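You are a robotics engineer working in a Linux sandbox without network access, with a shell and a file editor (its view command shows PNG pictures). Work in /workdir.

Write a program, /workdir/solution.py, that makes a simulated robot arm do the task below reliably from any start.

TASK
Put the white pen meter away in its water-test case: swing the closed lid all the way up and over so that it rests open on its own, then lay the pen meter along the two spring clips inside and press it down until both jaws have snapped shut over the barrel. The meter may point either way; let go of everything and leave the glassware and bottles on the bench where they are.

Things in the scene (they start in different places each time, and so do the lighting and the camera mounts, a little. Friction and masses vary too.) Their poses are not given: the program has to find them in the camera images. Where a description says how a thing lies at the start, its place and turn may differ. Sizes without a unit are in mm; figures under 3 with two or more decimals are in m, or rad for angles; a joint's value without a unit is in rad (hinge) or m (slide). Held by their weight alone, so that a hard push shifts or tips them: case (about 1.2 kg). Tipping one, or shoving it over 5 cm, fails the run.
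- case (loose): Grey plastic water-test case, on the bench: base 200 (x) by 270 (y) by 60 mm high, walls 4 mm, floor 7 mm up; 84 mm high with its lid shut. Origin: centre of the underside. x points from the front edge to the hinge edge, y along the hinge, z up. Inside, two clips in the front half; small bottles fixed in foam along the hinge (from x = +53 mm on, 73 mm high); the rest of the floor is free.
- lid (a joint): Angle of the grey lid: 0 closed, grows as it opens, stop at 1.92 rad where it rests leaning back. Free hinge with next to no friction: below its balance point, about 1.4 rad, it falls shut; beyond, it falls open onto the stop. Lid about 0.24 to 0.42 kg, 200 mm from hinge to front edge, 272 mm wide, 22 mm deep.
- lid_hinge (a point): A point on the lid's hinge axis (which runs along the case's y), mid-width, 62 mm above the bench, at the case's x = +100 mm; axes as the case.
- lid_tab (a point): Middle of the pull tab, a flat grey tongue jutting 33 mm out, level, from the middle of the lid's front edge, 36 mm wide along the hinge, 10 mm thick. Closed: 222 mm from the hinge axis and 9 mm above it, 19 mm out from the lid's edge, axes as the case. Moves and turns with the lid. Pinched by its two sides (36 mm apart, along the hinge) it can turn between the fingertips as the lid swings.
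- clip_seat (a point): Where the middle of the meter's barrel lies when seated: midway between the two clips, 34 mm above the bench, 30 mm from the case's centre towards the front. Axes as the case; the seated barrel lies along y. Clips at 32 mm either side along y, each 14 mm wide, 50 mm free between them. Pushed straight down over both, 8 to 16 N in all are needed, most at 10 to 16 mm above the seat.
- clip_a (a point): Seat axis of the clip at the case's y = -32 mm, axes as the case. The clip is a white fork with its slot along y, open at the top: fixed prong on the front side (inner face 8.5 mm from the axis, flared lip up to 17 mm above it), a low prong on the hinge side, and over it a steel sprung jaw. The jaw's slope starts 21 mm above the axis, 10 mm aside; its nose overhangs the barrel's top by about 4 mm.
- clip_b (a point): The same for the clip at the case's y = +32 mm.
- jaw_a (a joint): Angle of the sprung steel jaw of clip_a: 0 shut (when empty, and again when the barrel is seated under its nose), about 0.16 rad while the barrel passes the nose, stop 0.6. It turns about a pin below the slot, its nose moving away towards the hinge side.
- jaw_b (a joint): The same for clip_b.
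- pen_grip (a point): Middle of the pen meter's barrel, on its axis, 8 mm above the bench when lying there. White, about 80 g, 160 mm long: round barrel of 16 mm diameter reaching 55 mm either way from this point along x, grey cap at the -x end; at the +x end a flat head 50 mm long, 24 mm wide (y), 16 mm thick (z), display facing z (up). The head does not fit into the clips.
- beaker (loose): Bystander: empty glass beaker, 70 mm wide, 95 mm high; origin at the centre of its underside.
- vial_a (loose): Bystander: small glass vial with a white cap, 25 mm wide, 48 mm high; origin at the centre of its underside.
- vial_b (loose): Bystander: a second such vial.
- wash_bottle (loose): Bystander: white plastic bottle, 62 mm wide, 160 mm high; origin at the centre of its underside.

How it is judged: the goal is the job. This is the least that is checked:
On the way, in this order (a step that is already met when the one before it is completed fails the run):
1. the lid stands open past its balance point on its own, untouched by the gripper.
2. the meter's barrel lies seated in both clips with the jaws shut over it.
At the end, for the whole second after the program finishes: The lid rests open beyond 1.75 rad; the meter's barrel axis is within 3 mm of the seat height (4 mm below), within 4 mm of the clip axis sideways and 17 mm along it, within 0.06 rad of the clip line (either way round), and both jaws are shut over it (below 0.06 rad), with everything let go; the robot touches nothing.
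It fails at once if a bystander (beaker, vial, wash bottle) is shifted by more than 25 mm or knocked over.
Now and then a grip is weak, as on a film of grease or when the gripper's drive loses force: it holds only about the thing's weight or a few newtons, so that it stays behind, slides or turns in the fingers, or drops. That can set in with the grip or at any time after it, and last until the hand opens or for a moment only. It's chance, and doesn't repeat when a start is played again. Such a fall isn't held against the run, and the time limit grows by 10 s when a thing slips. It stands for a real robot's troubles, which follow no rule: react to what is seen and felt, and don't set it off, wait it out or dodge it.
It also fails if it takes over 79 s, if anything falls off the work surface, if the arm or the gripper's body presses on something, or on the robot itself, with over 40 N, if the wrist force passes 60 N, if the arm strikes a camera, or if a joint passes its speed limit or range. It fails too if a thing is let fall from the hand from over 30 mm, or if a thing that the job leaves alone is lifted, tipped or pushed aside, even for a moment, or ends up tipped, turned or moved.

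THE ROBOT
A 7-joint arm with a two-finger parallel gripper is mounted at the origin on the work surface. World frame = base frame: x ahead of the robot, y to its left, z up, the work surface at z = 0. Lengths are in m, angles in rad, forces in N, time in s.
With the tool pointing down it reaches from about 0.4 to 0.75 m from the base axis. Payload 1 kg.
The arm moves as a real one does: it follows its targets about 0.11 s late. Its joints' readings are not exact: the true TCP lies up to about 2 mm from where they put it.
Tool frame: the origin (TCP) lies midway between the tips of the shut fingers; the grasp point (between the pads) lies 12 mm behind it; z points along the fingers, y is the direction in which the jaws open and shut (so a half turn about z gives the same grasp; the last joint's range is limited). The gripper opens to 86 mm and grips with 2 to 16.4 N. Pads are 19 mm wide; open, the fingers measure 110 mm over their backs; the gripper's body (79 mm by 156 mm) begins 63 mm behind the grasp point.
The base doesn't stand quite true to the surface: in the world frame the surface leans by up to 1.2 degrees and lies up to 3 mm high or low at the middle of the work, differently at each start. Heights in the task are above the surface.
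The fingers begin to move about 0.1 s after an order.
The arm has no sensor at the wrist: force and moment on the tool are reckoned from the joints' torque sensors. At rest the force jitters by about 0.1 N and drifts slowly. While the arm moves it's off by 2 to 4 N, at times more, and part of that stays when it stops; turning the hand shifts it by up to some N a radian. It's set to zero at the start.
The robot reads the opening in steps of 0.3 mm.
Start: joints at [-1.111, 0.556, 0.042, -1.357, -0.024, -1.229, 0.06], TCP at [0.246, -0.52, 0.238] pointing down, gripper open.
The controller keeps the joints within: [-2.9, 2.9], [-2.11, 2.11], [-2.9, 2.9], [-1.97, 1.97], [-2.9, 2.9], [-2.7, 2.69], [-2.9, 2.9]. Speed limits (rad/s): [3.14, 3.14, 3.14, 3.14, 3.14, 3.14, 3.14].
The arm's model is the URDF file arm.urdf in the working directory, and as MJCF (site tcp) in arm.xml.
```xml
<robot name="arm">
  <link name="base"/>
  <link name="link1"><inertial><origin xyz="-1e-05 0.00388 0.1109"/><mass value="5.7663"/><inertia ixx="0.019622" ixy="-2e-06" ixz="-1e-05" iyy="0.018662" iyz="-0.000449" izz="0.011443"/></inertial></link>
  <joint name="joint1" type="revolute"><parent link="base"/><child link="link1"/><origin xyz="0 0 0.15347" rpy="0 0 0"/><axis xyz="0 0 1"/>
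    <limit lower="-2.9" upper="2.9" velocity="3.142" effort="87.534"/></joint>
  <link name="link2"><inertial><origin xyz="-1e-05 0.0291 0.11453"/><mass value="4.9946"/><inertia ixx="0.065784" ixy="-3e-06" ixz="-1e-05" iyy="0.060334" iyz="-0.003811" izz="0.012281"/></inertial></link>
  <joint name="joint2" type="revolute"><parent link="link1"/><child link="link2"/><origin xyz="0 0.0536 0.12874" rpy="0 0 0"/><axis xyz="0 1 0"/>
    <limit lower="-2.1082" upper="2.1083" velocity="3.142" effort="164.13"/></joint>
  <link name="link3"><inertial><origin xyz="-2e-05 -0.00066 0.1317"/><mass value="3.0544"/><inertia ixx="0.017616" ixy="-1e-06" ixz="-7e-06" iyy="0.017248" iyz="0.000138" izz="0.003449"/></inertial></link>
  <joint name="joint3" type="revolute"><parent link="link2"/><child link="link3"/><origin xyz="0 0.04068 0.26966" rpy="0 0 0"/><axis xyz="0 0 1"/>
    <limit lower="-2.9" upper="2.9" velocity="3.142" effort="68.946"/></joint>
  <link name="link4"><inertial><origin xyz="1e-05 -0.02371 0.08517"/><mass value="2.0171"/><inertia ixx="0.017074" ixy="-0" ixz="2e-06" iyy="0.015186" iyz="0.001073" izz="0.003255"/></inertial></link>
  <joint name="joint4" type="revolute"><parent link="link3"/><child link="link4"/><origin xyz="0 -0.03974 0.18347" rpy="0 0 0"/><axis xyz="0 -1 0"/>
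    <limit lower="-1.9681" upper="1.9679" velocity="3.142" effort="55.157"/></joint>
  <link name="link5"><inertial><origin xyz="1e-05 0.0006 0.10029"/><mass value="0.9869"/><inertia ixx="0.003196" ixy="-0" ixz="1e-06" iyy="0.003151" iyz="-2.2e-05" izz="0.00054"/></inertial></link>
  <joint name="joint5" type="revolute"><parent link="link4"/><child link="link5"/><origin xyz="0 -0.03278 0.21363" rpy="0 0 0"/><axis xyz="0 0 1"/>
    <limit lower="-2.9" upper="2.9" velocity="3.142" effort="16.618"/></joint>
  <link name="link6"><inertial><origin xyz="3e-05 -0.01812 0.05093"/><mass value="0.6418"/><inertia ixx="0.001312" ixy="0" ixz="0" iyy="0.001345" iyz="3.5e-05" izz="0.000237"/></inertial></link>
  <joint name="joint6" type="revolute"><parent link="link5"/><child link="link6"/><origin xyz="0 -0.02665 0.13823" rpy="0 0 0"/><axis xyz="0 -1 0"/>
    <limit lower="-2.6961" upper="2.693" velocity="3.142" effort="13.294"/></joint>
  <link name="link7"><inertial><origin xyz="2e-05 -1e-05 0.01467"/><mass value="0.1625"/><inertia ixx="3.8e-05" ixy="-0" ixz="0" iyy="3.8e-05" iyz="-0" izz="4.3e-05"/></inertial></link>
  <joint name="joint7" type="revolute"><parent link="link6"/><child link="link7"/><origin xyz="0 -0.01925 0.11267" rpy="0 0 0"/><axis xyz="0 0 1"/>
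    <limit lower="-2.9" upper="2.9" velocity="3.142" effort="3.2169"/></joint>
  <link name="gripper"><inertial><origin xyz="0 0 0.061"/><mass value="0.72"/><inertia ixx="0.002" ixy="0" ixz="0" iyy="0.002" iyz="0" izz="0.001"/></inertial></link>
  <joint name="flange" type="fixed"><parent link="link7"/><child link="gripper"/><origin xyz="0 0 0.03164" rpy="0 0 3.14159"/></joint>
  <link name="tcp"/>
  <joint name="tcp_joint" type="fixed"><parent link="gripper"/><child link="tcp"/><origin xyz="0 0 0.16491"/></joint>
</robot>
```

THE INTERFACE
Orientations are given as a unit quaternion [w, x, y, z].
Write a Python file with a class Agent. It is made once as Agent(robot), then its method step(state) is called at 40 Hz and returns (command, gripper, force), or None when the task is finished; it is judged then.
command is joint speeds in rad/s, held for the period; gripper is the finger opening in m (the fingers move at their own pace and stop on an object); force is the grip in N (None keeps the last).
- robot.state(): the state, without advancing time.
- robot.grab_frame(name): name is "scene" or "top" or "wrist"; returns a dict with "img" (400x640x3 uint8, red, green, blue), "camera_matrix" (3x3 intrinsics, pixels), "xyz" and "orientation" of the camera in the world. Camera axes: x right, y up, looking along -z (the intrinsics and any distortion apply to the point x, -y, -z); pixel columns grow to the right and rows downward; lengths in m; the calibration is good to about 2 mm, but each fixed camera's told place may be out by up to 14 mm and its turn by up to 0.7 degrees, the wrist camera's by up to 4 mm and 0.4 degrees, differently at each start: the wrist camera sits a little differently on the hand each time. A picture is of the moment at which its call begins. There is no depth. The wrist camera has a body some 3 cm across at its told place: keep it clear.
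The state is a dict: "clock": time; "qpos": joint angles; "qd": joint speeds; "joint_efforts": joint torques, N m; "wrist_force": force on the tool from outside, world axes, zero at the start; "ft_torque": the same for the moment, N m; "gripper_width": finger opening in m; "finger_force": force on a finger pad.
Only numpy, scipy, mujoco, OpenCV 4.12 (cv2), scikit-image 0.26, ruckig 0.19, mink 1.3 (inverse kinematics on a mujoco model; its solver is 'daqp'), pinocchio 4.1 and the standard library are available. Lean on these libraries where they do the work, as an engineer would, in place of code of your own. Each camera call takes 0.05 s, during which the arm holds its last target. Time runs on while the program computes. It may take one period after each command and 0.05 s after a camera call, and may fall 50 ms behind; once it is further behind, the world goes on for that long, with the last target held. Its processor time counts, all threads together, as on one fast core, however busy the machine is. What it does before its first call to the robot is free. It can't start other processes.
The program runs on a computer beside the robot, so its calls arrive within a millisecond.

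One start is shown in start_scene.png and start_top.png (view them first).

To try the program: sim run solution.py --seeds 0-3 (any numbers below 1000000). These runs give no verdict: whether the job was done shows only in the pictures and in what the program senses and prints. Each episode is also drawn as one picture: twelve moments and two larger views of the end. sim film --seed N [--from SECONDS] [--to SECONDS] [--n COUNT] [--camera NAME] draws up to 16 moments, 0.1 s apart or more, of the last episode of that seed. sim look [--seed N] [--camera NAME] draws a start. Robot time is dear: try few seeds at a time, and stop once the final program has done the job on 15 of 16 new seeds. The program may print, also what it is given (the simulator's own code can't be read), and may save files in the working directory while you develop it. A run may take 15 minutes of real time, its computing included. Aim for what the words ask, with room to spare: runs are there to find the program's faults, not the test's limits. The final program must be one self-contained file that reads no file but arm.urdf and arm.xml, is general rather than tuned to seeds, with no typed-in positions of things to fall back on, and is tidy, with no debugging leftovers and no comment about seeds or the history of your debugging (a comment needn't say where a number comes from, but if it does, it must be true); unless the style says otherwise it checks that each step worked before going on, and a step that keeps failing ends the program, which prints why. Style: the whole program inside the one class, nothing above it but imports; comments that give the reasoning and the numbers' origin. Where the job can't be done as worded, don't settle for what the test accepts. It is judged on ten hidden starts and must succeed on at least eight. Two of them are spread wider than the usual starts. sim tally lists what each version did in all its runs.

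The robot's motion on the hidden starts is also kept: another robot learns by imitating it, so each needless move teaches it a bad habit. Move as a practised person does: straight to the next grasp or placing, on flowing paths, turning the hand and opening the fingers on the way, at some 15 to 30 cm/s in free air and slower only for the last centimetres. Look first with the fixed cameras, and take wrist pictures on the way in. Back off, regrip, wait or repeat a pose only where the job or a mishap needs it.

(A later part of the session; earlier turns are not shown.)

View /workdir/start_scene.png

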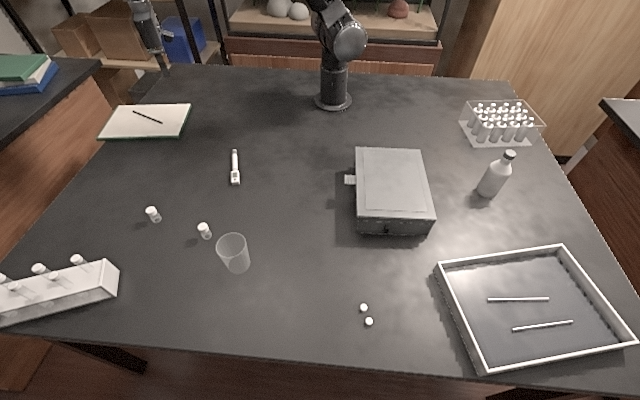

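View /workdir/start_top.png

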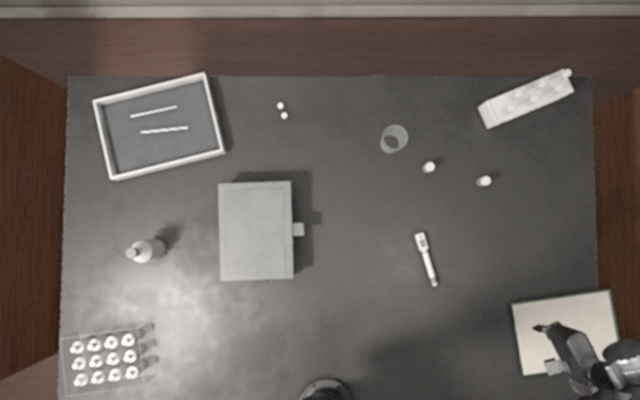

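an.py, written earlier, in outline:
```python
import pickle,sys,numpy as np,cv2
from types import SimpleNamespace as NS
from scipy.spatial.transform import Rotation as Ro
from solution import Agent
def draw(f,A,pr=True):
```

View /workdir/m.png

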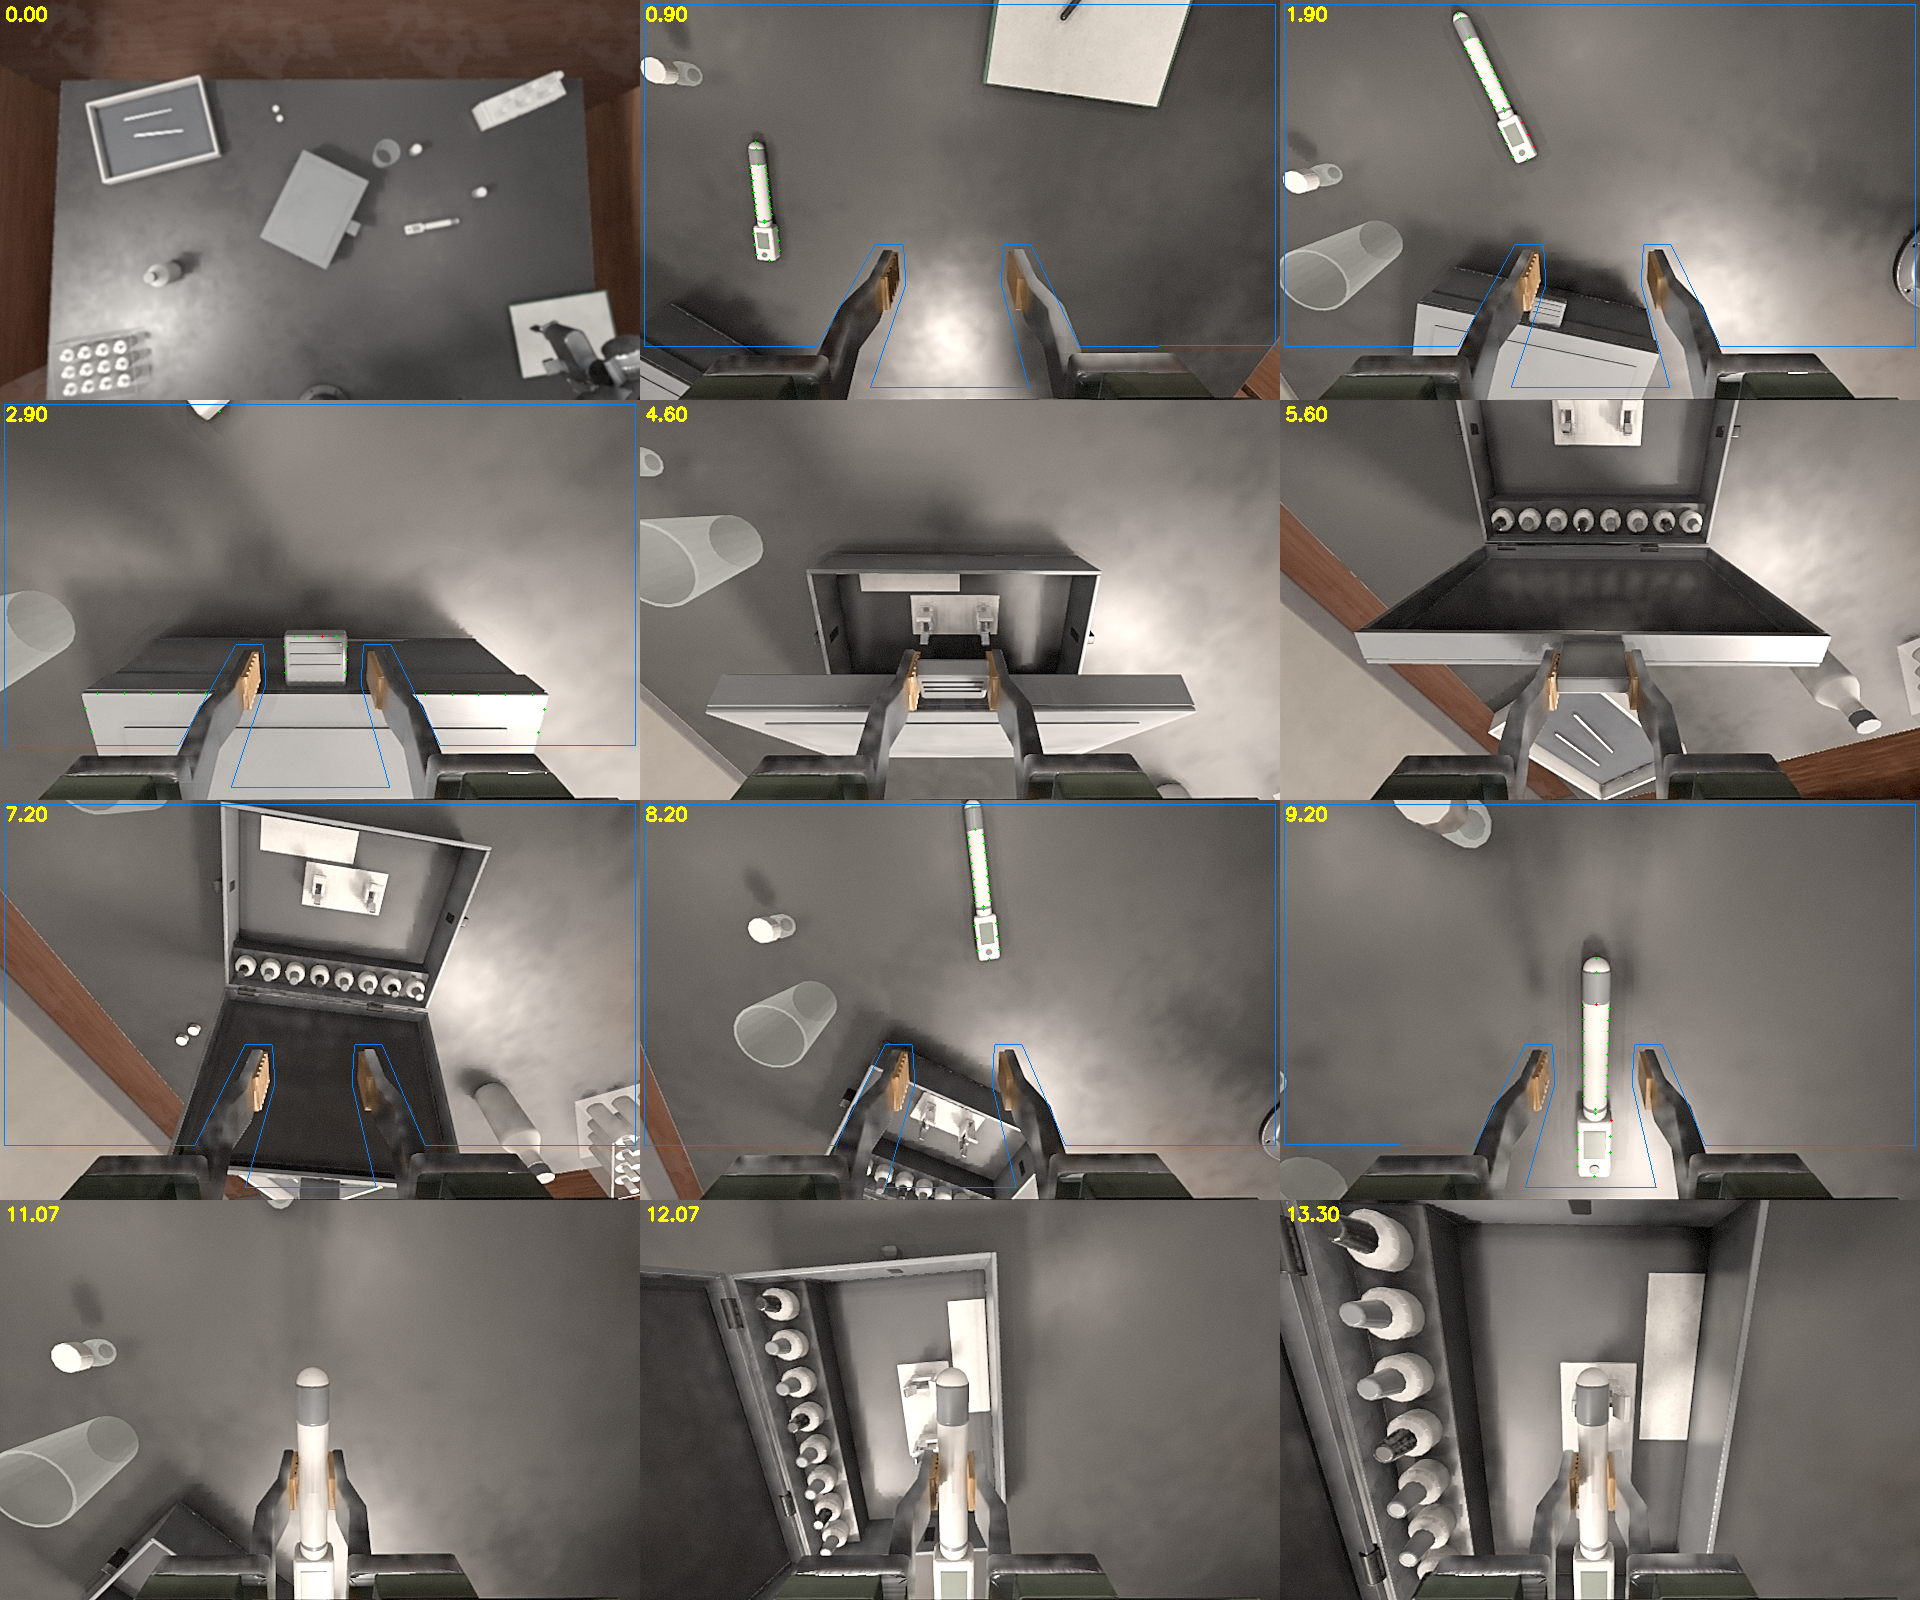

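```bash
cd /workdir; cat > t10.py <<'E'
from an import *
L,F=pickle.load(open('data/s0.pkl','rb'))
def rect(i,z):
    f=F[i];(mp,mR,_),(cp,cR,_),_=f['pre'];hp,hR=f['hand'];p=hp+hR@mp;R=hR@mR
    H=f['K']@R.T@np.c_[cR[:,0]/4000,-cR[:,1]/4000,cp+cR@[-.11,.06,z]-p]
    a=cv2.warpPerspective(f['rgb'][...,::-1],H,(480,680),flags=cv2.INTER_CUBIC|cv2.WARP_INVERSE_MAP)
    return a
cv2.imwrite('m.png',np.vstack([np.hstack([rect(i,.008) for i in r]) for r in ((16,24,25,27),(40,41,43,50))]))
cv2.imwrite('m2.png',np.hstack([cv2.resize(F[i]['rgb'][120:400,240:390,::-1],None,fx=3.2,fy=3.2,interpolation=cv2.INTER_CUBIC) for i in (33,46,49,50)]))
E
python t10.py
```

View /workdir/m.png

View /workdir/m2.png

View /workdir/pics/film_5_0.png

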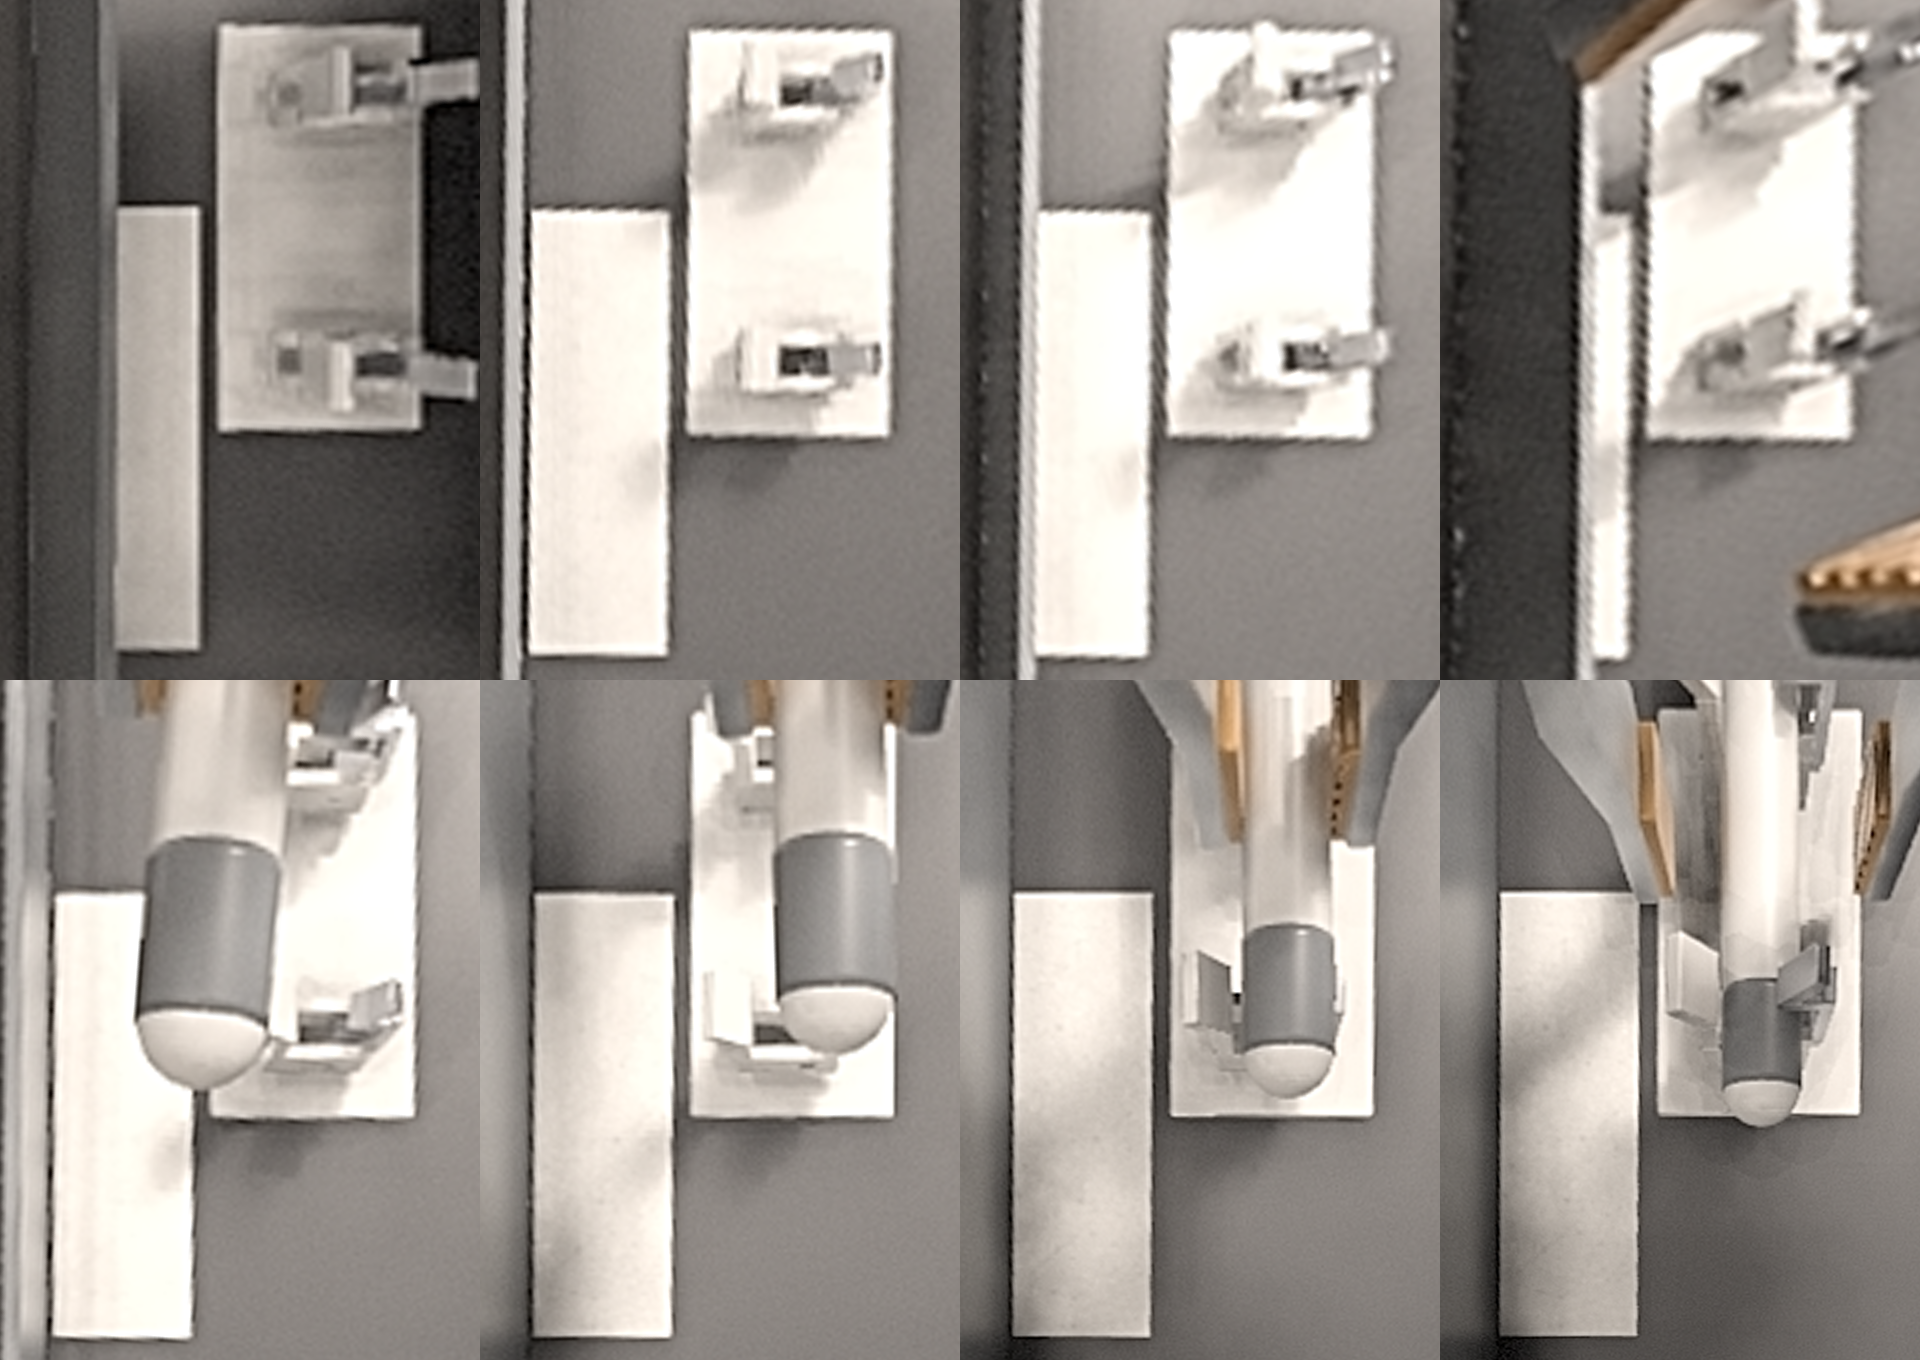

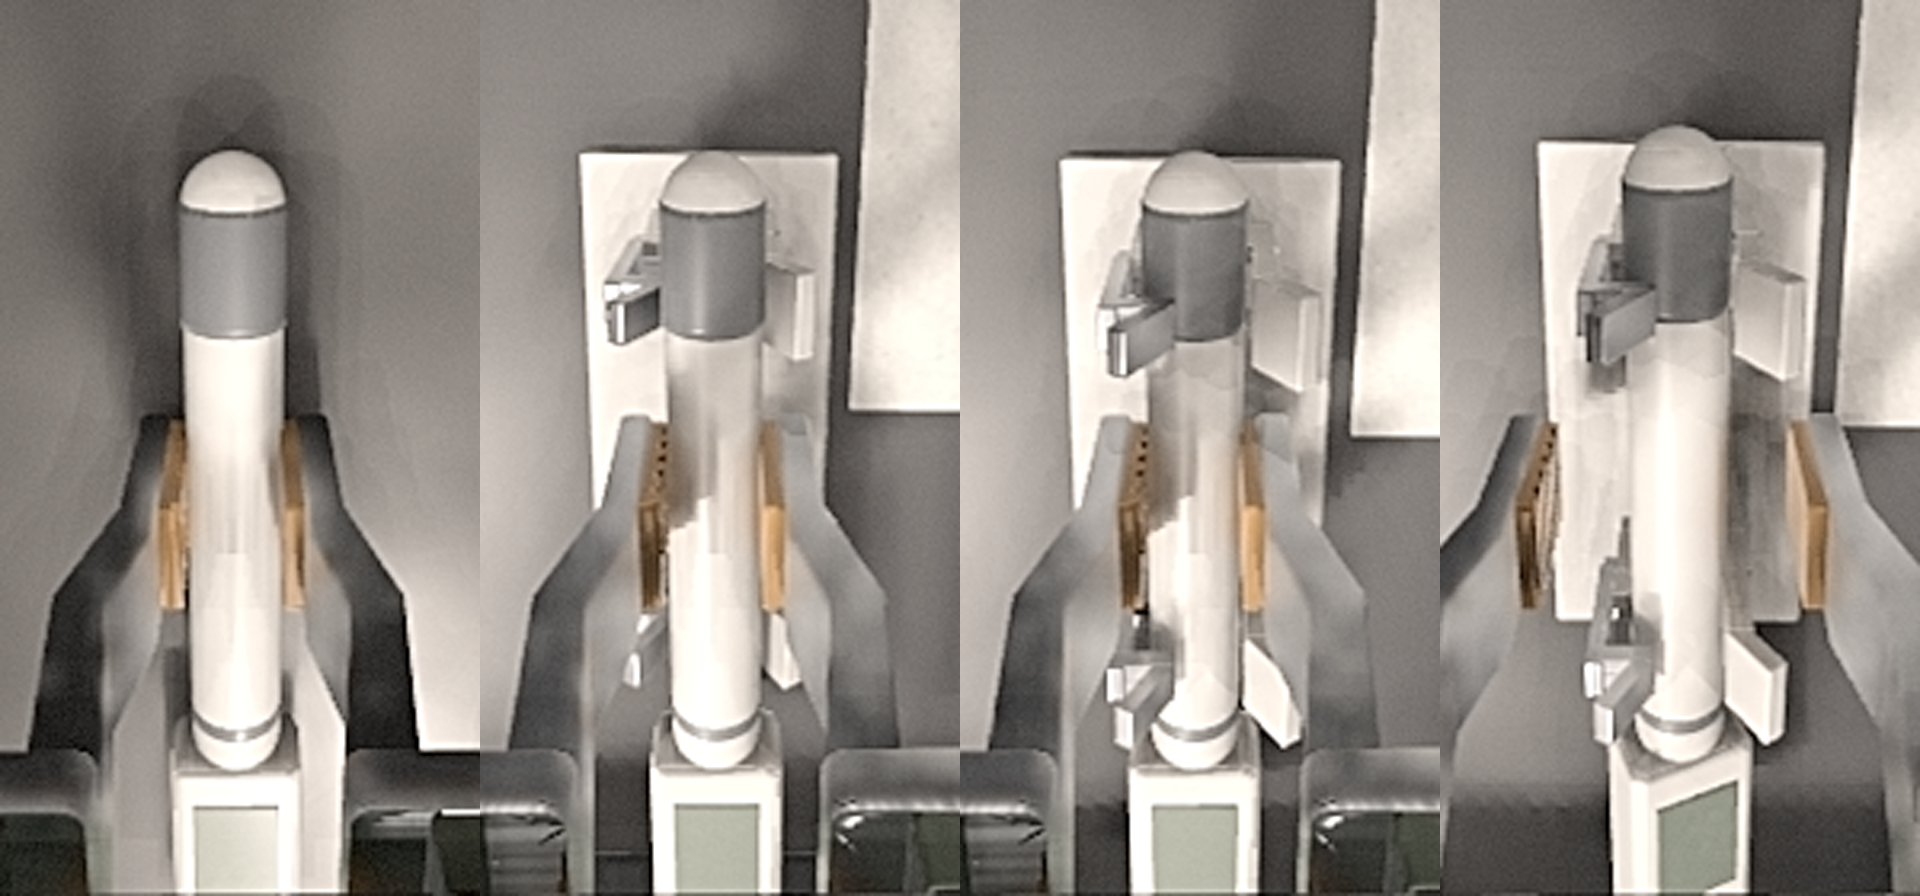

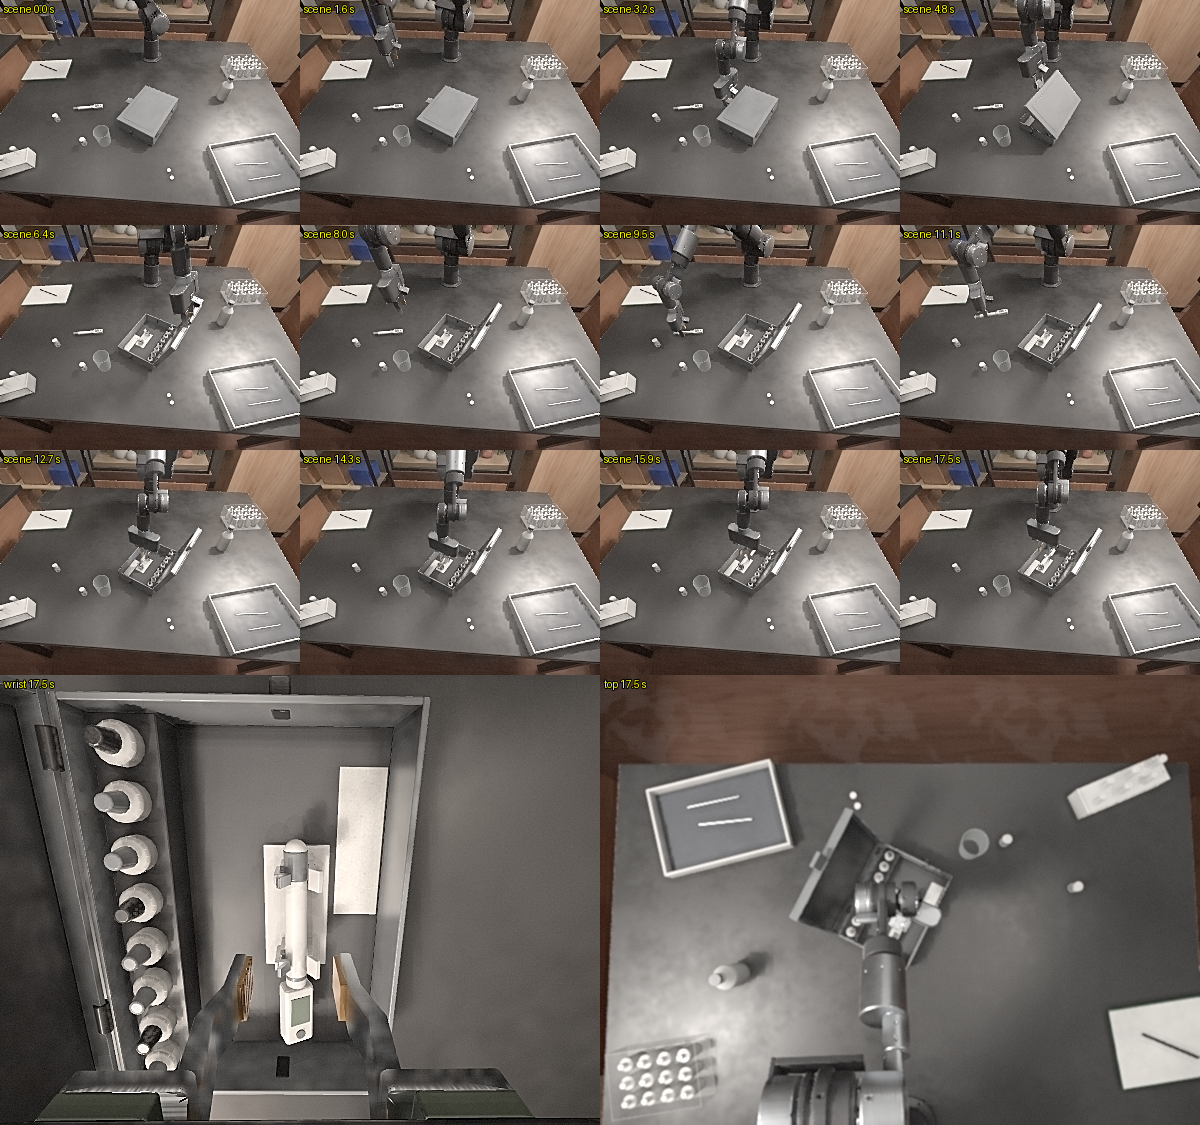

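```bash
cd /workdir; cat > t11.py <<'E'
from an import *
import glob,mujoco
from scipy.interpolate import interp1d
from scipy.ndimage import gaussian_filter1d as gf
m=mujoco.MjModel.from_xml_path('arm.xml');d=mujoco.MjData(m)
np.set_printoptions(precision=2)
sets=[[(l[0],l[1][0]) for l in pickle.load(open(f,'rb'))[0]] for f in sorted(glob.glob('data/p_*'))]+[[(l[0],l[4][0]) for l in pickle.load(open('data/s0.pkl','rb'))[0] if l[0]['clock']<13]]
for S in sets:
    t=np.array([s['clock'] for s,_ in S]);Q=np.array([s['qpos'] for s,_ in S]);V=np.array([s['qd'] for s,_ in S]);C=Q[0]+np.cumsum([c for _,c in S],0)*.025
    sent=interp1d(np.c_[t[2:]-.0249,t[2:]].ravel(),np.stack([C[:-2],C[1:-1]],1).reshape(-1,7),axis=0)
    T=np.arange(t[12],t[-2],.025);q=interp1d(t,Q,axis=0,kind=3)(T);v=interp1d(t,V,axis=0,kind=3)(T);a=np.gradient(v,.025,axis=0);tau=[]
    for qq,aa in zip(q,a):
        d.qpos[:]=qq;mujoco.mj_forward(m,d);o=np.zeros(7);mujoco.mj_mulM(m,d,o,aa);tau.append(o)
    tau=np.array(tau);e=(sent(T-.11)-q)*1e3
    for j in range(7):
        X=gf(np.c_[T*0+1,v[:,j],np.tanh(v[:,j]/.02),a[:,j],tau[:,j]],1,axis=0);y=gf(e[:,j],1);c=np.linalg.lstsq(X,y,rcond=None)[0];print(j+1,c,'%.2f -> %.2f'%(y.std(),(y-X@c).std()))
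    print()
A=Agent(None);f=pickle.load(open('data/s0.pkl','rb'))[1][0];res=[]
for s in range(4,76):
    a=cv2.imread(f'L/top_{s}.png');g=cv2.cvtColor(a,cv2.COLOR_BGR2GRAY).astype(np.float32);v=NS(p=f['p'],R=f['R'],K=f['K'],grey=g)
    _,p,R=A.scan(v,A.pen_score,.012);_,cp,cR=A.scan(v,A.lid_score,.084)
    C=np.array([(x,y,.095) for x in np.arange(.6,.85,.003) for y in np.arange(-.35,-.05,.003)]);th=np.linspace(0,6.28,24);D=np.c_[np.cos(th),np.sin(th),0*th]
    sc=np.clip(A.sample(g,A.project(v,C[:,None]+.031*D))-A.sample(g,A.project(v,C[:,None]+.039*D)),-8,8).mean(1);b=C[sc.argmax()]
    l=(b-p)@R-[.012,0,0];l2=(b-cp)@cR
    res.append((np.linalg.norm(np.maximum(abs(l[:2])-[.04,.078],0))-.035,s,sc.max(),*b[:2],np.hypot(*l[:2]),*l2[:2]))
np.set_printoptions(precision=3);print(np.array(sorted(res))[:10])
E
python t11.py
```

```text
1 [ -0.16 -10.68   0.85  -1.58   0.52] 2.20 -> 1.10
2 [ 10.49 -26.01   5.87  -3.99   1.17] 4.40 -> 3.10
3 [  2.51 -21.29   3.59  -0.54   0.88] 2.97 -> 2.55
4 [ -7.72 -19.08   4.83  -4.01   5.16] 3.93 -> 2.90
5 [ 1.53 17.54 -0.09 -2.19 10.64] 2.83 -> 2.16
6 [ -0.4  -19.55   2.53  -1.47  13.42] 1.83 -> 1.32
7 [   0.09  -10.91    1.39  -10.49 1767.5 ] 7.70 -> 3.61

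1 [ -2.44 -11.4    2.33  -2.04   0.7 ] 2.36 -> 0.96
2 [  0.03 -35.37   6.64   0.01   0.45] 5.63 -> 4.67
3 [  4.03 -13.8    4.13  -2.48   2.23] 3.03 -> 1.76
4 [ 0.52 -6.71  3.28 -4.7   5.15] 3.40 -> 2.57
5 [-0.16 -2.46  2.52 -1.94 10.36] 2.42 -> 1.54
6 [-0.54 -9.26  1.48 -1.74 16.22] 1.89 -> 1.54
7 [   0.13  -11.6     1.31   -7.11 1156.82] 7.33 -> 3.55

1 [  0.41 -11.79   3.23  -2.53   0.97] 2.77 -> 2.17
2 [11.69  0.06  2.6  -0.57  0.38] 3.28 -> 2.16
3 [ 4.03 52.1  -1.87 -2.76  2.54] 3.67 -> 3.13
4 [-6.95 -5.22  3.71 -0.06 -0.22] 3.27 -> 2.26
5 [ 0.7   6.13  1.45 -0.77  5.25] 2.19 -> 1.56
6 [  0.48 -10.6    0.93  -2.08  20.92] 2.84 -> 1.82
7 [   0.14  -11.6     2.01   -8.12 1418.31] 4.85 -> 2.36

[[-0.029 68.     7.484  0.711 -0.245  0.09  -0.342 -0.136]
 [-0.023 75.     7.604  0.723 -0.23   0.098 -0.359 -0.032]
 [-0.008 33.     6.661  0.729 -0.197  0.106 -0.212 -0.267]
 [-0.006 46.     7.204  0.75  -0.209  0.108 -0.248 -0.113]
 [ 0.029 16.     7.837  0.708 -0.176  0.151 -0.302 -0.286]
 [ 0.03  25.     7.061  0.702 -0.239  0.145 -0.161 -0.155]
 [ 0.032 69.     7.596  0.69  -0.194  0.138 -0.284 -0.087]
 [ 0.033 66.     6.766  0.756 -0.167  0.156 -0.278 -0.056]
 [ 0.04  42.     7.245  0.714 -0.206  0.136 -0.224 -0.101]
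 [ 0.048 31.     7.632  0.708 -0.155  0.144 -0.182 -0.245]]
```

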